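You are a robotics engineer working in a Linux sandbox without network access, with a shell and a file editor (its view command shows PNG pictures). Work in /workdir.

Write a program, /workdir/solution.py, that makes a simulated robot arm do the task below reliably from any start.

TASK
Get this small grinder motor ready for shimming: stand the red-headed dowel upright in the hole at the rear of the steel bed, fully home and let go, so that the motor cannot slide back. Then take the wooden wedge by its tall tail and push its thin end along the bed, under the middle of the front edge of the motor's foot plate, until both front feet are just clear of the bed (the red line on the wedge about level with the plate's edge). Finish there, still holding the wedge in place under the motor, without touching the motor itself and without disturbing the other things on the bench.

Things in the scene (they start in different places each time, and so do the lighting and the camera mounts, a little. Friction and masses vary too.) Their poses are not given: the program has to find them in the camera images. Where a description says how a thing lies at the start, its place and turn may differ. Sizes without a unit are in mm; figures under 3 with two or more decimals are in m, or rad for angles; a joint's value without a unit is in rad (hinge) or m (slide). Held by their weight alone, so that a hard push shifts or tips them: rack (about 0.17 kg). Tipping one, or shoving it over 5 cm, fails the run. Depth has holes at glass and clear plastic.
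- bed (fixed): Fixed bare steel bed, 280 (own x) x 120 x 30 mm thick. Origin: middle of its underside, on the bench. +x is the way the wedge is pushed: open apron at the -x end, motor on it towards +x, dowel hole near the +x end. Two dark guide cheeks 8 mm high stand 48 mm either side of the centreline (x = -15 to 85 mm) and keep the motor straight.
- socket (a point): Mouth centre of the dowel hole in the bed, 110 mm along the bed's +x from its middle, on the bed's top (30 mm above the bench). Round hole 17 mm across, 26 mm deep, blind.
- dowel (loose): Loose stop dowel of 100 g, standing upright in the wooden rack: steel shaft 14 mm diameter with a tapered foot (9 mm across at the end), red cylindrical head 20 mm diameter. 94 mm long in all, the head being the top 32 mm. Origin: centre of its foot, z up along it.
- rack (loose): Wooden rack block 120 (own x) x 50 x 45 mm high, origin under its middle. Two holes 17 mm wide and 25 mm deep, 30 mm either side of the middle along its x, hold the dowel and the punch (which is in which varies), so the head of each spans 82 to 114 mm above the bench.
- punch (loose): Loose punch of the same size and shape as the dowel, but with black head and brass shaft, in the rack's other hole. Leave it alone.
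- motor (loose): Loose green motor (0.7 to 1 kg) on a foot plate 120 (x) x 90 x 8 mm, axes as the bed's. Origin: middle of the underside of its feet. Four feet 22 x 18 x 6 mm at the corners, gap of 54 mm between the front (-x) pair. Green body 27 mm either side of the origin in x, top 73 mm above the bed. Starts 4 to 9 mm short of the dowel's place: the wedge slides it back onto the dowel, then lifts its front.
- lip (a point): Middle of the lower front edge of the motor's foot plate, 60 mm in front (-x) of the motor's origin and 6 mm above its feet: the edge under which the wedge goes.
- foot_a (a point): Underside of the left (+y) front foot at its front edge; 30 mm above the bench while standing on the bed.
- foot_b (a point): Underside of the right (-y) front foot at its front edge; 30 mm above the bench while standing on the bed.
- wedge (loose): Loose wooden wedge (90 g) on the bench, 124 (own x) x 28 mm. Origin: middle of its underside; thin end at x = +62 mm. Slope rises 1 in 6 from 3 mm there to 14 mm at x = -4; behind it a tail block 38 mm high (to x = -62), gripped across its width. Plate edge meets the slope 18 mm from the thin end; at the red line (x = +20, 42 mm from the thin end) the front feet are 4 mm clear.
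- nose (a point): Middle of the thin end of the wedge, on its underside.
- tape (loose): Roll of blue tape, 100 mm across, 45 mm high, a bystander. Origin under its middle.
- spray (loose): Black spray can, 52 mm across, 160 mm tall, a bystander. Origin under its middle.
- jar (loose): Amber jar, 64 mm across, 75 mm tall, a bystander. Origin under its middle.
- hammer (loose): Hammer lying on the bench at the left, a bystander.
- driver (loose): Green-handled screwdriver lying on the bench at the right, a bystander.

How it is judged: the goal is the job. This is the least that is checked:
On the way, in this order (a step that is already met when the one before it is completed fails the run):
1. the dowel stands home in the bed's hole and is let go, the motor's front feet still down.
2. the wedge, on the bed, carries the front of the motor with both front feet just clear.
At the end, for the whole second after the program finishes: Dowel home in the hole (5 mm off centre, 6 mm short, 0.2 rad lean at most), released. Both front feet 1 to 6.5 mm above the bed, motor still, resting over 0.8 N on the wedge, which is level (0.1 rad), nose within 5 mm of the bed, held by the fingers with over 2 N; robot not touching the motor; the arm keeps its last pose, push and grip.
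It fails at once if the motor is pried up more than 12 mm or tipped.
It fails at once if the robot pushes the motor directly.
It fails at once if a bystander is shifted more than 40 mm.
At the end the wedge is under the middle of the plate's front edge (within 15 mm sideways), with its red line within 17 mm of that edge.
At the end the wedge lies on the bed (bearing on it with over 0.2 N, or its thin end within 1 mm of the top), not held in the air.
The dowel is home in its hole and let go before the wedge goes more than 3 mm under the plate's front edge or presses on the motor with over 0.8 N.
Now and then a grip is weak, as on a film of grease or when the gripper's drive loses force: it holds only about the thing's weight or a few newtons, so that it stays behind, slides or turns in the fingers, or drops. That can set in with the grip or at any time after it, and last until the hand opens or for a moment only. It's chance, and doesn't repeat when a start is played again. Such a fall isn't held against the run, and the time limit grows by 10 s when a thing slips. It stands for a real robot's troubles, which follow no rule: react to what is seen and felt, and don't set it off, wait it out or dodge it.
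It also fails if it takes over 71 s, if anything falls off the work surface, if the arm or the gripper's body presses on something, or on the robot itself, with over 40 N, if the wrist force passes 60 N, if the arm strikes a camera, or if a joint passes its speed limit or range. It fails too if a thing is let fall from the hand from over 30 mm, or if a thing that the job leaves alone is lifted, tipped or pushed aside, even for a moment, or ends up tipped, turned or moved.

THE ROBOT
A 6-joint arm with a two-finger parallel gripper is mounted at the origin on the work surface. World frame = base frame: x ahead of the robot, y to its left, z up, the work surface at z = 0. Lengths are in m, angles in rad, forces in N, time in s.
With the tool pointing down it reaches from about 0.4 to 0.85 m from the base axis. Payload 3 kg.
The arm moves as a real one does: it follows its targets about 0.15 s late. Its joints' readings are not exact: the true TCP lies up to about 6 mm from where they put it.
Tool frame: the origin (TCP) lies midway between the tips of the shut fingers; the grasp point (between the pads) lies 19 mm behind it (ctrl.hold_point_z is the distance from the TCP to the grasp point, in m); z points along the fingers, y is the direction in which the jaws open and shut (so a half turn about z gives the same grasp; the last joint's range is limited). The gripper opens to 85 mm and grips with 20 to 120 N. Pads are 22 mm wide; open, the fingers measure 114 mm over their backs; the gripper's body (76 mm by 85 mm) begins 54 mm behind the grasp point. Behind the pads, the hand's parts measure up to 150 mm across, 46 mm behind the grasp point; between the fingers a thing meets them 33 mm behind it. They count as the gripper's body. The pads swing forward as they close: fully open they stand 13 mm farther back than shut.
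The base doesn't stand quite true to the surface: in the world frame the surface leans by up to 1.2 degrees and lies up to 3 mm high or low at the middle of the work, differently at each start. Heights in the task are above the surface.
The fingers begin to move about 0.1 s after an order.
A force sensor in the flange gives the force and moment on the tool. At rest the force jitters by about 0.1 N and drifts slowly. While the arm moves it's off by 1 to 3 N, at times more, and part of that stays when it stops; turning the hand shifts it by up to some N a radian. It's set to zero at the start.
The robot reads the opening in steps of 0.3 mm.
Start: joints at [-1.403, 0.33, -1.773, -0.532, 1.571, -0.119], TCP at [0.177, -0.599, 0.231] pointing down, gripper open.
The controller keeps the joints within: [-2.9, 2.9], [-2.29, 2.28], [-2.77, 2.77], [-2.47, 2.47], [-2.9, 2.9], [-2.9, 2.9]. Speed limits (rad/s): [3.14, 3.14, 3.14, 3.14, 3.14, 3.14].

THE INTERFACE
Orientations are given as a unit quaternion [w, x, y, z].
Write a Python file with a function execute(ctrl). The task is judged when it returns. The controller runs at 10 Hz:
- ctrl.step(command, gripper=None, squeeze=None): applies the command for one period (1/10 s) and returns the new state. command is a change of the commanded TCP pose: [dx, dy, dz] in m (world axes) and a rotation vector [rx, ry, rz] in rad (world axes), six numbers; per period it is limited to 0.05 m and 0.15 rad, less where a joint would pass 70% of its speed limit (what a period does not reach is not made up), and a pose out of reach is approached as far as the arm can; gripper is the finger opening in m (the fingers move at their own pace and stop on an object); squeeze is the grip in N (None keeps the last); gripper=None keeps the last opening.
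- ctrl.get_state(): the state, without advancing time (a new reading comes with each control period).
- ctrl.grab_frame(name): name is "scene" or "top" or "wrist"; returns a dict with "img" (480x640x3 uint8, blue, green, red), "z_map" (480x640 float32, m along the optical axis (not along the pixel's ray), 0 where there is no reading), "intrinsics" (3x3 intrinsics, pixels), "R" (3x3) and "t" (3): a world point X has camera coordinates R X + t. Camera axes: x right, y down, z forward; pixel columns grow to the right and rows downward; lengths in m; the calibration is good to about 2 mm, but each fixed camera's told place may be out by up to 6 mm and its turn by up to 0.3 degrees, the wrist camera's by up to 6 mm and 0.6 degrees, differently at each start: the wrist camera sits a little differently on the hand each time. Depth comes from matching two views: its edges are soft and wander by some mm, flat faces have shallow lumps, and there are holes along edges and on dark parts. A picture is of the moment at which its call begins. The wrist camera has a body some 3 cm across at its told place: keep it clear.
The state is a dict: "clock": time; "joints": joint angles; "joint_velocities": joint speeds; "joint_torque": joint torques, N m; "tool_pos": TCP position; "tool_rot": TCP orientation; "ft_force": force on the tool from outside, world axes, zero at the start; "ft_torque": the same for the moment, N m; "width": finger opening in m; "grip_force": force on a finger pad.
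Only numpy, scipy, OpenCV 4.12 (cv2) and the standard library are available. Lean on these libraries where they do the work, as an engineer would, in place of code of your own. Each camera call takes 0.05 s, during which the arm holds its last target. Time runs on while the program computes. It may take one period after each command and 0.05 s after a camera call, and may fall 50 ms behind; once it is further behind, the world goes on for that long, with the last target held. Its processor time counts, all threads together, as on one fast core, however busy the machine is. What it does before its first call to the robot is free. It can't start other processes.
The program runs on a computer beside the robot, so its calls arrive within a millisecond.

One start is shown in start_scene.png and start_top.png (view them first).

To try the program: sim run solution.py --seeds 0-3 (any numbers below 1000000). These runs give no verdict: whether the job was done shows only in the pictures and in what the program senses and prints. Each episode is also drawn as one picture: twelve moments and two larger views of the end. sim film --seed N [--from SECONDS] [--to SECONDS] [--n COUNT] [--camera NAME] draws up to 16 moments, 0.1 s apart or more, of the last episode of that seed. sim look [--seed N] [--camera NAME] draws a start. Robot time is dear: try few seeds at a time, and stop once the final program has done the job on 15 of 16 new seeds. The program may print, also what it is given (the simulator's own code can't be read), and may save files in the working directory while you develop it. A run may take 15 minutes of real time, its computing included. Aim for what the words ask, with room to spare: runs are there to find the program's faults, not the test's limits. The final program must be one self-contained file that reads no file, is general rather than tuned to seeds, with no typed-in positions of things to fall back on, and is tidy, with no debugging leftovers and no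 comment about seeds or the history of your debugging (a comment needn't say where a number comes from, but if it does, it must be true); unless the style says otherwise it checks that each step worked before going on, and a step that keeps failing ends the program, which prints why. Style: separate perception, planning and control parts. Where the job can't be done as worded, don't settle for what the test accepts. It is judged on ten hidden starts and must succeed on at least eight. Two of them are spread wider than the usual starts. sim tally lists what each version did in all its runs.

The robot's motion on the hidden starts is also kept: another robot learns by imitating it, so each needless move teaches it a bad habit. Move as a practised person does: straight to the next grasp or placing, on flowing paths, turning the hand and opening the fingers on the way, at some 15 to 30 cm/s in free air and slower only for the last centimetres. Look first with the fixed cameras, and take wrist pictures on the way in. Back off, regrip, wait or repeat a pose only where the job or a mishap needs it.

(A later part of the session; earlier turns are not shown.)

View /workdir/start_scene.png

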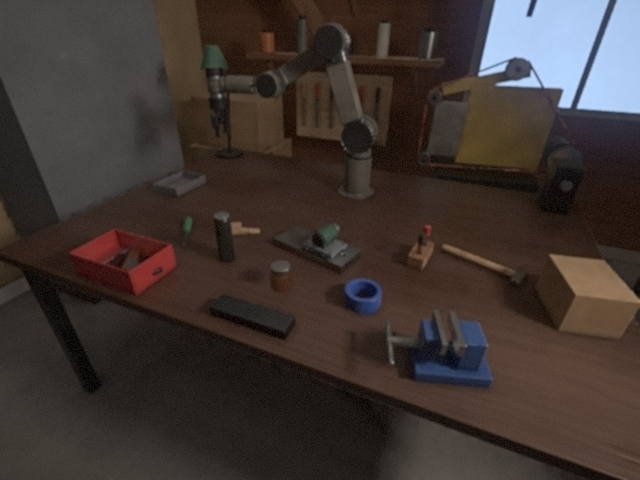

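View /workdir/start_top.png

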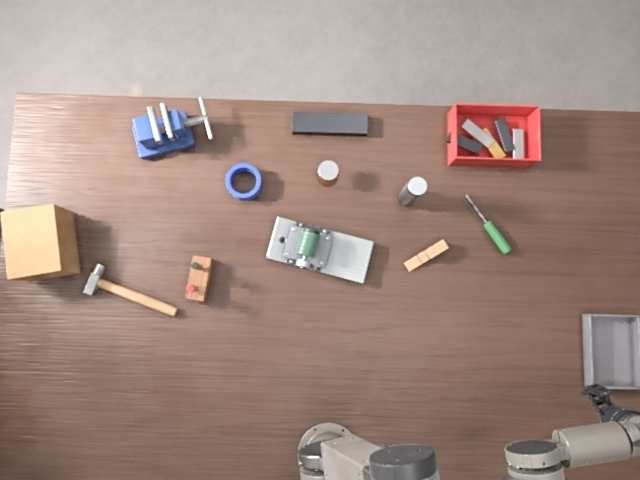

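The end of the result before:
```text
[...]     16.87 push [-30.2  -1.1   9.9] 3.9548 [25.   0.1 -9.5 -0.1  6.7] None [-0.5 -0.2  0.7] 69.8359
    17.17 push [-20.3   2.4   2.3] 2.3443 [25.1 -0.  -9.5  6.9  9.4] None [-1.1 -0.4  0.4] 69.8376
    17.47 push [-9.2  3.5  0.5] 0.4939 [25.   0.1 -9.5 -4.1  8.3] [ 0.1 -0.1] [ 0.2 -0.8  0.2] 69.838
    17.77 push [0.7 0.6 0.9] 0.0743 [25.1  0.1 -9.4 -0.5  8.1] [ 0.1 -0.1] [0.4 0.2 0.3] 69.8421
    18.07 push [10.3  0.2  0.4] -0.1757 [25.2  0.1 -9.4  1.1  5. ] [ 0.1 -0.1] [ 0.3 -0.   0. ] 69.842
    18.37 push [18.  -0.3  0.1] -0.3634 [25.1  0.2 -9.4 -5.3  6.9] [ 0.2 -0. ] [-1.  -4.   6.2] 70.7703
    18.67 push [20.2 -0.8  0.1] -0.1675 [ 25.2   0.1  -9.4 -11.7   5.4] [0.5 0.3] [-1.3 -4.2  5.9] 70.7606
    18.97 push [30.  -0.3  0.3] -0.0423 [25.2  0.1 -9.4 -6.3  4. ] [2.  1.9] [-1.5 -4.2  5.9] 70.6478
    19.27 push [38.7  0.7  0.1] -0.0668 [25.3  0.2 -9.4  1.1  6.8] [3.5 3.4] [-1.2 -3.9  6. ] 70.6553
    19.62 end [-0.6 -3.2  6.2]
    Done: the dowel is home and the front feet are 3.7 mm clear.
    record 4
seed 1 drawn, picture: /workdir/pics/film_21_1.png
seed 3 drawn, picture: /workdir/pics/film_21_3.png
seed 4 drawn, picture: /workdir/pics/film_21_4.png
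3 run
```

```bash
cd /workdir; python3 - <<'E'
import pickle,sys,numpy as np
np.set_printoptions(precision=2,suppress=True,linewidth=220)
for r,a,b in ((5,16.6,20),(3,15.6,19.3),(4,16.8,19.7)):
    log,_=pickle.load(open(f'data/r{r}.pkl','rb'));p=log[0][2]['tool_pos'].copy();q=None
    for c,g,s in log:
        p=p+c[:3]
        if a<=s['clock']<=b: print('%.2f'%s['clock'],c[:3]*1e3,'z %.2f'%(s['tool_pos'][2]*1e3),'err',(s['tool_pos']-p)*1e3,s['ft_force'].round(1),'dq',(s['joints']-q)*1e3,s['joint_torque'][1:4])
        q=s['joints']
    print()
E
```

```text
16.60 [-0.33  2.62 -8.22] z 53.62 err [-1.22 -3.04  8.71] [-4.   6.5 -0.4] dq [ 10.14  35.98  10.28 -25.82   2.49  20.42] [-17.43  33.91 -14.18]
16.75 [-1.06  3.81 -2.26] z 47.55 err [ 1.38 -4.56  4.9 ] [-4.5  6.5 -0.5] dq [  3.58  15.38   0.11 -19.11   0.97   8.66] [-22.03  22.04 -13.99]
16.90 [-1.3   4.79  0.06] z 46.72 err [ 4.48 -6.48  4.01] [-3.1  5.9 -0.6] dq [  4.65   4.56  -1.2  -12.22   0.52   8.13] [-21.15   0.89 -13.3 ]
17.05 [-1.29  4.85 -1.45] z 43.58 err [ 2.86 -6.14  2.32] [-3.5  6.3 -0.4] dq [  5.98   0.04 -11.23  -6.93   0.3    7.63] [-36.11   2.06 -13.86]
17.20 [-1.38  4.82 -1.31] z 41.11 err [ 1.96 -5.86  1.16] [-3.7  6.6 -1.3] dq [  6.29  -0.02 -10.42  -8.11   0.     6.63] [-46.83   1.84 -13.78]
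17.35 [-1.73  4.72 -0.66] z 40.37 err [ 3.04 -6.57  1.08] [-2.6  1.9 15.4] dq [  5.5   -0.13  -7.87 -10.68  -0.14   6.36] [-59.68  -5.82  -9.07]
17.50 [-1.6   4.74  0.48] z 40.28 err [ 4.05 -7.32  0.51] [-1.4  1.1 24.2] dq [ 5.49 -1.4  -7.67 -9.36 -0.04  6.08] [-61.68  -9.77  -6.57]
17.65 [-1.45  4.78  0.79] z 40.31 err [ 3.74 -7.37 -0.25] [-2.3  1.1 22.2] dq [ 6.11 -4.17 -9.36 -4.74  0.02  6.17] [-63.1   -8.84  -7.01]
17.80 [-1.3   4.82  0.72] z 40.37 err [ 3.14 -7.23 -0.9 ] [-2.5  2.6 19.4] dq [ 6.44 -4.62 -9.06 -3.06  0.01  6.33] [-65.52  -7.26  -7.92]
17.95 [-1.39  4.8   0.62] z 40.42 err [ 2.7  -7.01 -1.47] [-2.6  3.1 15.1] dq [ 6.61 -4.41 -8.51 -2.59  0.03  6.44] [-67.94  -5.87  -8.9 ]
18.10 [-1.32  4.82  0.46] z 40.48 err [ 2.25 -6.87 -1.88] [-1.6  3.3 12.7] dq [ 6.6  -4.25 -8.31 -2.77 -0.    6.45] [-69.91  -4.59  -9.7 ]
18.25 [-1.32  4.82  0.38] z 40.53 err [ 1.91 -6.96 -2.2 ] [-1.8  2.1 10.2] dq [ 6.36 -3.89 -7.93 -3.09 -0.05  6.49] [-71.71  -3.74 -10.28]
18.40 [-1.32  4.82  0.29] z 40.55 err [ 1.62 -6.88 -2.48] [-2.   2.5  7.8] dq [ 6.68 -3.67 -7.76 -3.25  0.01  6.62] [-72.86  -3.   -10.8 ]
18.55 [-1.33  4.82  0.2 ] z 40.60 err [ 1.42 -6.92 -2.62] [-2.8  2.4  6.6] dq [ 6.58 -3.5  -7.51 -3.46 -0.02  6.62] [-73.77  -2.48 -11.17]
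18.70 [-1.33  4.82  0.16] z 40.62 err [ 1.27 -6.94 -2.76] [-2.2  2.5  5.5] dq [ 6.67 -3.25 -7.29 -3.64 -0.01  6.69] [-74.35  -2.1  -11.46]
18.85 [-1.33  4.82  0.12] z 40.73 err [ 0.83 -6.51 -2.78] [-2.2  4.  -0.2] dq [ 7.   -4.06 -7.92 -2.78  0.85  6.73] [-78.86   0.29 -13.04]
19.00 [-1.19  4.31 -0.12] z 41.46 err [ 0.44 -5.17 -1.93] [-3.5  4.6 -5.3] dq [ 7.46 -5.1  -8.1  -2.87  1.57  6.66] [-81.73   2.47 -14.41]
19.15 [-0.51  1.8  -0.68] z 42.76 err [ 0.42 -2.81  0.06] [-3.8  4.1 -5.3] dq [ 6.13 -4.01 -5.7  -4.34  0.03  5.9 ] [-80.41   2.5  -14.28]
19.30 [-0.24  0.78 -1.32] z 42.87 err [ 0.31 -1.43  1.49] [-3.3  4.5 -5.4] dq [ 3.17 -0.84 -3.13 -3.58 -0.    3.2 ] [-77.44   2.73 -14.4 ]
19.45 [-0.1   0.29 -1.12] z 43.12 err [ 0.61 -0.86  2.86] [-3.3  3.7 -4.9] dq [ 1.35  0.01 -1.48 -3.72  0.01  1.5 ] [-60.44   2.73 -14.37]
19.60 [-0.03  0.08 -0.49] z 43.57 err [ 1.08 -0.66  3.81] [-3.6  4.2 -4.6] dq [ 0.56  0.   -0.59 -3.04 -0.01  0.58] [-37.57   2.68 -14.26]
19.75 [0. 0. 0.] z 43.87 err [ 1.41 -0.3   4.1 ] [-4.3  4.1 -4.9] dq [ 0.2  -0.02 -0.19 -1.56  1.25  0.2 ] [-15.25   2.68 -14.24]
19.85 [0. 0. 0.] z 42.91 err [ 1.12 -0.2   3.15] [-3.5  4.3 -5.1] dq [ 0.07  1.59 -0.02 -0.35  0.02  0.11] [-20.06   2.54 -14.14]

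15.67 [-0.06  4.05 -7.21] z 54.11 err [ 0.05 -5.06 10.72] [-0.2 -1.2 -0.7] dq [  4.66  26.23  -2.5  -26.18  -0.     8.73] [-12.04  -1.11 -14.3 ]
15.82 [-0.09  5.02 -1.97] z 46.01 err [-0.14 -6.16  4.59] [-2.2 -2.2 -1.6] dq [  5.78  19.76  -3.53 -21.85   0.02   5.17] [-15.52  -1.26 -13.81]
15.97 [-0.22  5.   -1.49] z 42.66 err [ 0.12 -6.08  2.73] [-1.4 -2.7 -1.4] dq [  7.27   7.41  -4.48 -11.7    1.44   6.2 ] [-14.56  -1.78 -13.78]
16.12 [-0.55  4.04 -1.41] z 40.85 err [ 0.47 -5.22  2.34] [-2.6 -1.9 -1.6] dq [ 7.41  3.16 -5.19 -8.48  0.    7.06] [-14.22  -1.97 -13.78]
16.27 [-0.31  1.93 -0.69] z 39.42 err [ 0.32 -3.08  1.59] [-1.7 -1.5 -0.7] dq [ 6.02  2.15 -5.1  -7.3  -0.02  5.93] [-14.43  -1.76 -13.63]
16.42 [-0.33  3.93 -0.34] z 38.58 err [ 0.29 -4.39  1.09] [-2.8 -2.4 -0.9] dq [ 3.83  1.11 -3.47 -4.61  0.02  3.9 ] [-14.64  -2.13 -13.65]
16.57 [-0.54  4.98 -0.12] z 38.41 err [ 0.84 -5.97  1.04] [-1.4 -3.6  5.9] dq [ 5.35 -0.01 -3.85 -5.14 -0.1   5.58] [-19.38  -5.08 -11.67]
16.72 [-0.31  4.99  0.15] z 38.35 err [ 1.26 -7.04  0.83] [-1.9 -7.3 18.2] dq [ 6.25 -0.05 -4.37 -6.3  -0.12  7.06] [-30.07  -9.33  -8.43]
16.87 [-0.5   4.98  0.59] z 38.33 err [ 2.03 -7.75  0.22] [-2.8 -9.9 31.8] dq [ 6.93 -0.11 -3.88 -5.58 -0.14  7.59] [-45.74 -14.47  -5.14]
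16.97 [ 2.01 -7.97  1.18] z 38.33 err [ 0.15  2.6  -0.96] [-2.9 -8.2 29.5] dq [ 3.8  -0.31 -1.87 -2.07  0.05  4.14] [-51.98 -11.37  -1.45]
17.12 [-0.5   1.97  0.98] z 38.35 err [ 0.67  0.62 -1.92] [-2.7 -7.5 29.2] dq [-0.01 -0.01  0.04  0.    0.04 -0.03] [-60.22   7.42   9.48]
17.27 [-0.45  3.98  0.98] z 38.42 err [ 0.61 -3.08 -2.83] [ 0.3 -2.8  8.9] dq [ 0.05 -1.89 -0.14  4.25  0.25  0.04] [-66.06   0.11   4.93]
17.42 [-0.56  4.98  0.25] z 38.60 err [ 0.36 -5.71 -2.91] [-1.8 -2.5 -1.1] dq [ 3.26 -3.3  -2.39  3.92 -0.02  1.09] [-74.18  -2.7    2.03]
17.57 [-0.27  4.99 -0.19] z 39.72 err [-0.34 -5.92 -1.59] [-1.6 -2.6 -6.1] dq [ 7.07 -6.25 -5.9   1.96 -0.1   7.6 ] [-76.06  -1.04   0.68]
17.72 [-0.26  4.99 -0.86] z 40.32 err [-0.49 -5.78 -0.14] [-1.1 -2.7 -5.2] dq [ 7.95 -3.83 -4.63  0.01  0.04  7.7 ] [-74.91  -1.38  -4.27]
17.87 [-0.25  5.   -1.17] z 39.25 err [-1.21 -5.52 -0.04] [-2.1 -2.9 -6.3] dq [ 7.94 -0.79 -4.29  0.02 -0.05  7.88] [-73.52  -1.44 -15.71]
18.02 [-0.26  4.99 -0.66] z 39.72 err [-0.31 -5.82  1.09] [-1.9 -4.7 -5.7] dq [ 7.93 -0.01 -4.18 -8.36 -0.02  7.97] [-65.1   -1.49 -14.42]
18.17 [-0.26  4.99 -0.78] z 39.80 err [ 0.22 -5.9   1.95] [-0.7 -4.9 -5.9] dq [ 8.09  0.01 -4.12 -6.62  0.05  8.01] [-56.11  -1.49 -14.51]
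18.32 [-0.27  4.99 -0.33] z 39.74 err [ 0.6  -5.98  2.21] [-0.7 -3.6 -5.3] dq [ 8.06  0.01 -3.97 -5.75 -0.02  8.05] [-45.58  -1.56 -14.44]
18.47 [-0.27  4.99 -0.25] z 39.41 err [ 0.7  -5.97  2.13] [-1.7 -3.8 -6.4] dq [ 8.1  -0.02 -3.88 -4.37  0.    8.05] [-38.52  -1.61 -14.47]
18.62 [-0.12  2.33 -0.29] z 38.99 err [ 0.55 -3.52  2.  ] [-0.8 -3.  -6.1] dq [ 7.72  0.   -3.56 -3.57 -0.01  7.67] [-31.79  -1.4  -14.43]
18.77 [-0.04  0.81 -0.28] z 38.84 err [ 0.51 -1.57  2.13] [-1.9 -3.2 -5.9] dq [ 4.49  0.02 -2.   -2.39  0.01  4.49] [-21.9   -1.37 -14.42]
18.92 [-0.02  0.43 -0.28] z 38.90 err [ 0.59 -0.88  2.46] [-1.6 -3.7 -5.5] dq [ 1.88 -0.01 -0.85 -1.48  0.01  1.95] [ -8.95  -1.37 -14.43]
19.07 [0. 0. 0.] z 38.59 err [ 0.83 -0.59  2.16] [-4.6 -5.1  6.9] dq [ 0.63  1.49  0.04 -2.34 -0.07  0.81] [ -9.21  -2.85 -11.69]
19.17 [0. 0. 0.] z 38.58 err [ 0.88 -0.56  2.15] [-5.1 -5.3  8.5] dq [ 0.08  0.2  -0.01 -0.44 -0.01  0.14] [ -8.56  -2.97 -11.52]

16.82 [ 1.01  3.86 -2.56] z 54.49 err [-0.3  -6.23  6.38] [ 4.9  1.5 -0.3] dq [  6.39  26.92  -1.98 -26.86   2.21   7.93] [ -7.69  -2.06 -13.7 ]
16.97 [ 1.35  4.81 -0.61] z 49.65 err [-1.82 -6.15  2.15] [ 5.   1.6 -0.3] dq [  8.54  14.31  -0.   -11.79   1.11   9.04] [ -8.45   5.57 -13.4 ]
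17.12 [ 1.32  4.81 -1.54] z 46.95 err [-3.61 -5.56  0.98] [ 4.3  1.3 -0.6] dq [ 9.64  6.51  0.01 -3.12  0.67  9.62] [ -7.22  22.41 -13.56]
17.27 [ 1.41  4.79 -1.32] z 45.29 err [-3.88 -5.36  0.66] [ 4.8  1.1 -1. ] dq [ 9.53  6.36  3.39 -2.61  0.39  9.59] [ -7.64  27.98 -13.5 ]
17.42 [ 2.05  4.62 -0.61] z 44.78 err [-3.19 -5.43  0.75] [ 5.5  0.9 -0.8] dq [ 9.36  5.88  6.85 -1.58 -0.01  9.46] [ -8.26  28.25 -13.28]
17.57 [ 1.85  4.67 -0.41] z 44.71 err [-2.22 -5.62  1.1 ] [ 4.9  2.  -0.6] dq [9.19 4.53 7.19 0.01 0.   9.26] [-8.56 28.19 -9.93]
17.72 [ 1.82  4.68 -0.34] z 44.98 err [-1.29 -5.54  1.71] [ 5.8  2.  -0.7] dq [9.11 3.58 6.66 0.   1.18 9.15] [-8.72 28.28 -3.22]
17.87 [ 1.58  4.75 -0.19] z 45.12 err [-0.52 -5.7   2.04] [ 5.2  1.7 -0.4] dq [ 9.08  3.08  6.37  1.33 -0.01  9.14] [-8.67 27.93  2.33]
18.02 [ 1.66  4.73 -0.15] z 44.20 err [-1.23 -5.62  1.27] [ 5.7  1.7 -0.9] dq [ 9.11  2.61  5.64  6.01 -0.01  9.1 ] [-9.1  28.39  1.97]
18.17 [ 1.33  4.82 -0.16] z 44.01 err [-0.95 -5.74  1.24] [5.7 0.7 2.3] dq [9.01 2.26 5.99 4.13 0.   9.09] [-7.74 27.24  2.63]
18.32 [ 1.33  4.82 -0.05] z 43.99 err [-0.76 -6.24  1.27] [ 4.4 -2.3  5.3] dq [ 8.31  1.95  5.37  3.24 -0.12  9.03] [-6.22 26.25  3.37]
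18.47 [1.33 4.82 0.06] z 43.94 err [-0.74 -6.28  1.16] [ 3.9 -1.3  6. ] dq [ 9.02  1.85  5.06  3.18 -0.    9.11] [-6.36 26.36  3.4 ]
18.62 [1.33 4.82 0.08] z 43.91 err [-0.8  -6.38  1.05] [ 4.1 -2.4  4.9] dq [ 8.89  1.65  5.1   3.61 -0.05  9.04] [-6.77 26.68  3.28]
18.77 [1.33 4.82 0.05] z 43.91 err [-0.86 -6.36  1.  ] [ 4.2 -2.   5.7] dq [9.04 1.6  5.26 3.85 0.03 8.96] [-6.85 26.77  3.25]
18.92 [1.33 4.82 0.07] z 43.88 err [-0.95 -6.3   0.9 ] [ 3.9 -2.5  4.9] dq [ 9.09  1.71  5.37  3.9  -0.01  8.92] [-7.07 26.95  3.23]
19.07 [1.02 3.69 0.06] z 43.86 err [-0.77 -5.17  0.81] [ 4.3 -2.   5. ] dq [8.92 1.69 5.4  3.99 0.03 8.73] [-7.26 26.94  3.2 ]
19.22 [0.45 1.62 0.07] z 43.83 err [-0.28 -2.99  0.72] [ 4.2 -2.2  5. ] dq [ 7.01  1.36  4.35  3.24 -0.02  6.87] [-7.42 26.74  3.14]
19.37 [0.15 0.56 0.08] z 43.82 err [ 0.03 -1.45  0.61] [ 4.4 -2.2  5.2] dq [3.83 0.65 2.36 1.99 0.03 3.69] [-7.58 26.71  3.13]
19.52 [0. 0. 0.] z 43.81 err [ 0.18 -0.59  0.6 ] [ 4.8 -1.8  5.2] dq [ 1.58  0.17  0.92  0.99 -0.02  1.48] [-7.54 26.63  3.12]
19.62 [0. 0. 0.] z 43.82 err [ 0.21 -0.43  0.61] [ 4.8 -1.5  5.3] dq [ 0.28  0.    0.16  0.19 -0.    0.29] [-7.44 26.59  3.17]
```

```bash
cd /workdir; cat > idk.py <<'E'
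import pickle,numpy as np
from scipy.spatial.transform import Rotation as Ro
np.set_printoptions(precision=4,suppress=True,linewidth=200)
logs=[pickle.load(open(f'data/r{r}.pkl','rb'))[0] for r in range(6)]
S=[s for l in logs for _,_,s in l]
A=[];b=[];ch=[]
for s in S:
    q=s['joints'];Rz=Ro.from_euler('z',q[0]).as_matrix();R=Ro.from_quat(np.roll(s['tool_rot'],-1)).as_matrix()
    u=lambda a:np.array([np.sin(a),0,np.cos(a)])
    A.append(np.c_[Rz@np.c_[[0,1,0],[0,0,1],u(q[1]),u(q[1]-q[2]),u(q[1]-q[2]+q[3])],R[:,2]]);b.append(s['tool_pos'])
    ch.append(np.r_[q[4],Ro.from_euler('y',q[1]-q[2]+q[3]).inv().apply(Rz.T@R[:,2])])
A=np.vstack(A);b=np.hstack(b);x=np.linalg.lstsq(A,b,rcond=None)[0];print(x,(A@x-b).std());print(np.array(ch)[::150])
def fk(q):
    a=q[1]-q[2]+q[3];Rz=Ro.from_euler('z',q[0]).as_matrix()
    R=Ro.from_euler('ZYZ',[q[0],a,SG*(q[4]-np.pi/2)]).as_matrix()@Ro.from_euler('y',-np.pi/2).as_matrix()@Ro.from_euler('z',-q[5]).as_matrix()@np.diag([1,-1,-1])
    return Rz@(np.c_[[0,1,0],[0,0,1],u(q[1]),u(q[1]-q[2]),u(a)]@x[:5])+x[5]*R[:,2],R
for SG in (1,-1):
    print(SG,np.std([(Ro.from_matrix(fk(s['joints'])[1])*Ro.from_quat(np.roll(s['tool_rot'],-1)).inv()).as_rotvec() for s in S],0))
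SG=min((1,-1),key=lambda g:(globals().__setitem__('SG',g),np.std([fk(s['joints'])[0]-s['tool_pos'] for s in S]))[1])
def J(q):
    p,R=fk(q);return np.array([np.r_[fk(q+e*1e-6)[0]-p,Ro.from_matrix(fk(q+e*1e-6)[1]@R.T).as_rotvec()]/1e-6 for e in np.eye(6)]).T
for l in logs:
    p=l[0][2]['tool_pos'].copy();R=Ro.from_quat(np.roll(l[0][2]['tool_rot'],-1));E=[];V=[];T=[]
    for c,g,s in l:
        p=p+c[:3];R=Ro.from_rotvec(c[3:])*R
        E.append(np.linalg.solve(J(s['joints']),np.r_[p-s['tool_pos'],(R*Ro.from_quat(np.roll(s['tool_rot'],-1)).inv()).as_rotvec()]));V.append(s['joint_velocities']);T.append(s['joint_torque'])
    E,V,T=map(np.array,(E,V,T));o=[]
    for j in range(6):
        m=(abs(V[:,j])>.001)&(abs(V[:,j])<.04)&(abs(np.gradient(V[:,j]))<.02)
        o.append(np.round(np.linalg.lstsq(np.c_[np.sign(V[m,j]),V[m,j],np.ones(m.sum())],E[m,j],rcond=None)[0]*[1e3,1,1e3],2))
    print(*o)
    if l is logs[3]:
        for i in list(range(44,62))+list(range(140,170)): print(l[i][2]['clock'],E[i]*1e3,V[i]*1e3,T[i].round(1))
E
python3 idk.py
```

```text
[0.0742 0.2755 0.3619 0.3148 0.232  0.2269] 2.331320030277306e-16
[[ 1.5708  1.      0.     -0.    ]
 [ 1.5886  0.9998  0.0178 -0.    ]
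 [ 1.5592  0.9999 -0.0116  0.    ]
 [ 1.5639  1.     -0.0069  0.    ]
 [ 1.5616  1.     -0.0092 -0.    ]
 [ 1.572   1.      0.0012 -0.    ]
 [ 1.5651  1.     -0.0057  0.    ]]
1 [0. 0. 0.]
-1 [0.0172 0.0122 0.0003]
[-0.68  0.19  0.9 ] [0.6  0.13 1.08] [-0.69  0.26 -0.86] [ 1.15  0.24 -1.8 ] [0.23 0.05 0.29] [-0.93  0.23  1.04]
[-0.06  0.2   0.46] [-0.29  0.2   0.81] [-0.33  0.2  -0.67] [4.25 0.18 2.42] [2.1  0.21 1.21] [-0.26  0.24  0.45]
[-0.28  0.17  1.11] [1.48 0.14 0.28] [-0.15  0.2   0.11] [1.64 0.22 0.93] [ 1.44  0.14 -2.87] [0.17 0.13 1.35]
[-0.64  0.17  1.17] [1.74 0.1  0.32] [0.04 0.19 0.29] [3.39 0.13 1.49] [ 0.93  0.14 -2.45] [0.24 0.11 1.64]
4.8167 [ 1.4571 10.5033  3.2095 -7.1755 -1.6014  1.9786] [  8.2149  86.7788   5.604  -85.0808  -5.776    8.1349] [ 15.7 -18.2  33.7 -13.3  -1.5   1.3]
4.9167 [ 0.9206  4.738   2.7184 -1.49   -1.1355  1.3431] [  4.0802  33.5332   4.7004 -33.0826  -4.1496   5.1293] [ 15.8 -17.6  33.3 -13.3  -1.5   1.3]
5.0167 [ 0.6349  2.6914  2.311   0.5219 -0.7852  0.9397] [ 1.7158 10.6599  3.3961 -8.8956 -2.6571  2.4277] [ 15.7 -17.   33.1 -13.3  -1.5   1.3]
5.1167 [ 0.5311  2.0562  2.018   1.28   -0.573   0.6817] [  1.8558   1.078    7.001  -15.1464  -2.3613   2.2511] [ 15.8 -15.2  31.7 -12.7  -1.5   1.3]
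5.2167 [ 0.4527  2.0454  1.8976  1.4419 -0.4493  0.526 ] [ 0.5455  0.2114 -0.3814 -0.601  -1.      0.6503] [ 15.8 -13.9  32.9 -13.1  -1.5   1.3]
5.3667 [ 0.4205  0.8638  2.0079  2.6963 -0.367   0.3836] [ 0.4178 -0.4287  0.3248  0.7751 -0.8883  1.21  ] [ 15.7 -14.5  33.2 -12.7  -1.6   1.3]
5.4667 [ 0.4351 -4.3967  2.4071  8.3561 -0.348   0.3528] [0.5638 0.2163 0.8389 1.3863 0.0458 0.2967] [ 15.7 -29.1  34.   -9.5  -1.5   1.3]
5.5667 [  0.4535 -16.5569   3.2976  21.4598  -0.3104   0.352 ] [ 0.1366  0.0821 -0.4838 -0.2363 -1.1812  0.1167] [ 15.7 -77.7  36.2   1.9  -1.5   1.3]
5.6667 [  0.5121 -29.5923   4.2391  32.3965  -0.2423   0.3357] [   0.1222 -141.482    28.1598  178.2291    0.5537    0.2304] [ 15.9 -84.3  34.9   2.2  -1.5   1.3]
5.7667 [  0.5904 -36.2209   5.2209  40.9234  -0.2789   0.3571] [  -0.0965 -221.3249   29.5615  238.0667    0.3734    0.1352] [ 16.2 -82.   34.6   2.9  -1.5   1.3]
5.9167 [ -0.5149 -30.4184   4.983   36.799   -0.2506  -4.2261] [  -0.241  -186.3566   21.3951  212.3884    0.0935   -0.025 ] [ 15.1 -80.3  35.    2.9  -1.5   1. ]
6.0667 [ -5.7242 -25.7044   0.1965  27.7006  -0.1658 -24.2961] [  -0.014  -162.8483    2.2306  170.1268   -0.5453  -42.3209] [  5.  -78.9  34.9   2.5  -1.5  -1.8]
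6.1667 [-17.9559 -26.9148 -12.1501  17.9476  -0.1115 -53.3527] [ -16.5083 -192.5771    0.6977  146.5186   -0.6916 -273.7166] [-20.1 -78.3  21.8   1.7  -1.5  -1.7]
6.2667 [-30.8989 -26.1043 -33.9723   2.9512   0.4362 -94.2846] [-127.7121 -194.187  -100.4799   49.6592    0.112  -515.0228] [-18.4 -74.2  -0.3   2.   -1.5  -2. ]
6.3667 [ -42.4983  -26.3799  -48.9697  -11.0936    0.6039 -135.5439] [-210.9301 -185.2474 -227.0385    0.0271   -0.3848 -797.6904] [-18.7 -75.    1.   -0.9  -1.5  -2.1]
6.4667 [ -51.2295  -27.1114  -57.2209  -25.7769   -0.3441 -166.416 ] [ -281.9308  -184.9971  -293.1479    -0.3871    -0.0845 -1036.093 ] [-18.5 -74.7   1.3 -14.7  -1.5  -2.1]
6.5667 [ -56.2912  -26.9209  -58.9082  -30.1145   -1.2349 -183.0357] [ -328.9058  -183.9299  -316.3851  -134.6233    -0.0458 -1186.5172] [-18.  -74.    1.7 -13.9  -1.6  -2.1]
6.6667 [ -58.7903  -25.364   -56.9737  -29.8691   -2.028  -189.6943] [ -353.7675  -175.0531  -311.6364  -131.2207    -0.0038 -1257.2802] [-17.7 -72.8   1.8 -13.9  -1.8  -2. ]
15.0667 [ 42.9449  -3.4476 -13.427  -19.0394  -1.5593  56.1571] [314.5015 -41.2052 -86.7479 -45.7636  -0.2884 413.0032] [ 15.3 -73.    0.2 -13.5   0.8   1.4]
15.2167 [ 22.8754   5.5299  -6.1339 -18.7779  -1.5023  34.2181] [159.54    -0.3928 -38.9814 -78.4861  -0.7458 228.7982] [ 15.1 -68.6   0.1 -13.9   0.7   1.5]
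15.3167 [ 14.9033  25.885   -5.1112 -31.3152  -1.0394  28.7437] [ 119.1823    4.6843  -29.6212 -145.2742   -0.3611  206.6345] [ 14.5  -8.9   0.4 -14.8   0.7   1.4]
15.5167 [  6.3357  34.6255  -3.6629 -34.846   -0.394   11.3194] [  32.3647  153.9209  -11.0121 -160.4218   -1.188    71.9021] [ 15.2  -7.4  -1.2 -14.6   0.9   1.4]
15.6667 [  7.5274  26.5882  -4.4711 -29.8477   0.3453   6.36  ] [  34.739   159.5325  -19.8208 -167.8013   -0.2195   41.1012] [ 15.8 -12.   -1.1 -14.3   1.2   1.4]
15.8167 [  9.2689  10.5974  -5.4006 -16.1317   0.6315   7.6699] [  45.1888   81.1624  -26.4325 -102.8011    0.4304   38.1394] [ 16.1 -15.5  -1.3 -13.8   1.8   1.4]
15.9667 [  9.5985   5.517   -6.1407 -12.1057  -0.9034   9.0651] [ 50.0255  27.773  -32.66   -60.5562  -0.2256  47.2319] [ 15.9 -14.6  -1.8 -13.8   1.5   1.4]
16.1167 [  8.145    4.4014  -6.3219 -11.1328  -0.9888   7.9636] [ 45.7462  16.8016 -35.3514 -53.9605  -0.0811  44.3951] [ 15.6 -14.2  -2.  -13.8   1.6   1.4]
16.2667 [ 4.9611  3.2798 -3.8557 -7.5406 -1.008   4.8667] [ 29.3575  10.7391 -26.5621 -37.6472  -0.0307  29.5224] [ 15.1 -14.4  -1.8 -13.6   1.6   1.3]
16.4167 [ 7.0868  1.5913 -4.9349 -7.0025 -1.1129  6.9141] [ 31.4683   1.4987 -26.2176 -29.2498  -0.189   32.2298] [ 15.9 -14.6  -2.1 -13.7   1.6   1.4]
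16.5667 [ 9.2433 -0.0924 -7.1845 -6.386  -1.1216  8.8489] [ 40.7825  -0.4264 -28.3037 -40.0969  -1.1259  45.2639] [ 16.9 -19.4  -5.1 -11.7   1.6   1.4]
16.7167 [10.7161 -2.1687 -8.0203 -3.2805 -1.1265  9.5121] [ 46.1662  -1.0291 -27.0801 -39.9042  -1.7227  50.3593] [ 18.8 -30.1  -9.3  -8.4   1.6   1.4]
16.8667 [11.4271 -5.604  -9.9099 -0.0401 -1.1146  9.5623] [ 46.1746  -0.4461 -25.4196 -36.0297  -1.8385  51.8263] [ 21.3 -45.7 -14.5  -5.1   1.5   1.4]
16.9667 [-3.8268 -4.1758  5.2108 14.3474 -0.9313 -6.0366] [ 6.0673 -1.3596  0.3989  2.6674  1.2601 -0.1339] [ 17.2 -52.  -11.4  -1.5   1.6   1.2]
17.1167 [-0.9794 -8.0647  1.7113 14.7395 -1.0226 -3.1706] [ 0.2563 -0.278  -0.3804  1.0393  0.36   -0.2193] [  3.1 -60.2   7.4   9.5   1.6  -0.4]
17.2667 [  5.0365 -10.5156  -3.0005   9.8746  -1.377    2.8542] [  0.4852 -12.6261  -1.2943  26.4825   0.2404  -0.2368] [ 15.5 -66.1   0.1   4.9   1.6   0.1]
17.4167 [ 9.3865 -9.8855 -6.4796  2.6401 -1.448   9.3714] [ 41.9675 -41.739  -41.3575  32.7821   1.274   65.2095] [ 16.4 -74.2  -2.7   2.    1.5   1.5]
17.5667 [10.1843 -4.6542 -5.1935 -3.0375 -1.4434  9.6467] [ 51.4504 -34.3179 -34.8804  -0.4992  -0.8859  51.8614] [ 16.5 -76.1  -1.    0.7   1.4   1.4]
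17.7167 [10.1553  0.1419 -4.9294 -8.5082 -1.5828  9.869 ] [ 53.3522 -13.4131 -29.3611  -0.5437  -0.027   53.992 ] [ 16.5 -74.9  -1.4  -4.3   1.3   1.4]
17.8667 [ 10.187    2.862   -4.8251 -14.7609  -1.6105   9.9627] [ 52.4438  -0.3673 -27.7416  -0.4303   0.5349  53.786 ] [ 17.1 -73.5  -1.4 -15.7   1.2   1.4]
18.0167 [ 10.2635   3.4424  -4.7355 -11.1826  -1.7515   9.9943] [ 53.187   -0.2672 -28.3095 -50.6419   0.2543  54.0959] [ 17.2 -65.1  -1.5 -14.4   1.    1.4]
18.1667 [10.2211  4.4063 -4.5366 -9.5843 -1.9414 10.0322] [ 53.0405   0.0289 -27.2619 -40.9355   0.2495  54.6289] [ 17.2 -56.1  -1.5 -14.5   0.9   1.4]
18.3167 [10.2409  4.1153 -4.4319 -7.5428 -2.0557 10.0574] [ 53.9773   0.7102 -25.6665 -32.2764  -0.1966  54.0062] [ 17.2 -45.6  -1.6 -14.4   0.6   1.4]
18.4667 [10.2632  3.6842 -4.2841 -6.568  -2.1819 10.1218] [ 53.1911   0.4363 -24.8369 -25.4023   0.0033  55.1474] [ 17.2 -38.5  -1.6 -14.5   0.4   1.4]
18.6167 [ 6.3727  4.0328 -2.307  -4.9771 -2.2187  6.2759] [ 39.6741  -0.7821 -18.0659 -18.6132   0.0191  38.8468] [ 16.4 -31.8  -1.4 -14.4   0.1   1.3]
18.7667 [ 3.2235  4.6741 -0.8012 -3.76   -2.2477  3.1246] [ 18.265   -0.2624  -8.3888 -11.433    0.4323  18.5357] [ 16.2 -21.9  -1.4 -14.4  -0.1   1.3]
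18.9167 [ 2.0577  5.4046 -0.2033 -3.2592 -2.2709  1.8879] [ 8.2204 -0.1895 -3.4535 -7.1706  0.0952  8.396 ] [ 16.3  -9.   -1.4 -14.4  -0.4   1.3]
19.0667 [ 1.4317  3.9118 -0.2384 -0.9054 -2.1966  1.0721] [  1.5089   5.2615   0.7228 -10.1689  -0.0111   1.9302] [ 17.4  -9.2  -2.9 -11.7  -0.7   1.4]
19.1667 [ 1.3512  3.7157 -0.232  -0.4634 -2.1818  0.9287] [ 0.0198  0.0215 -0.0044 -1.2948 -0.6376  0.6995] [ 17.5  -8.6  -3.  -11.5  -0.6   1.4]
Traceback (most recent call last):
  File "/workdir/idk.py", line 33, in <module>
    for i in list(range(44,62))+list(range(140,170)): print(l[i][2]['clock'],E[i]*1e3,V[i]*1e3,T[i].round(1))
                                                            ~^^^
IndexError: list index out of range
```

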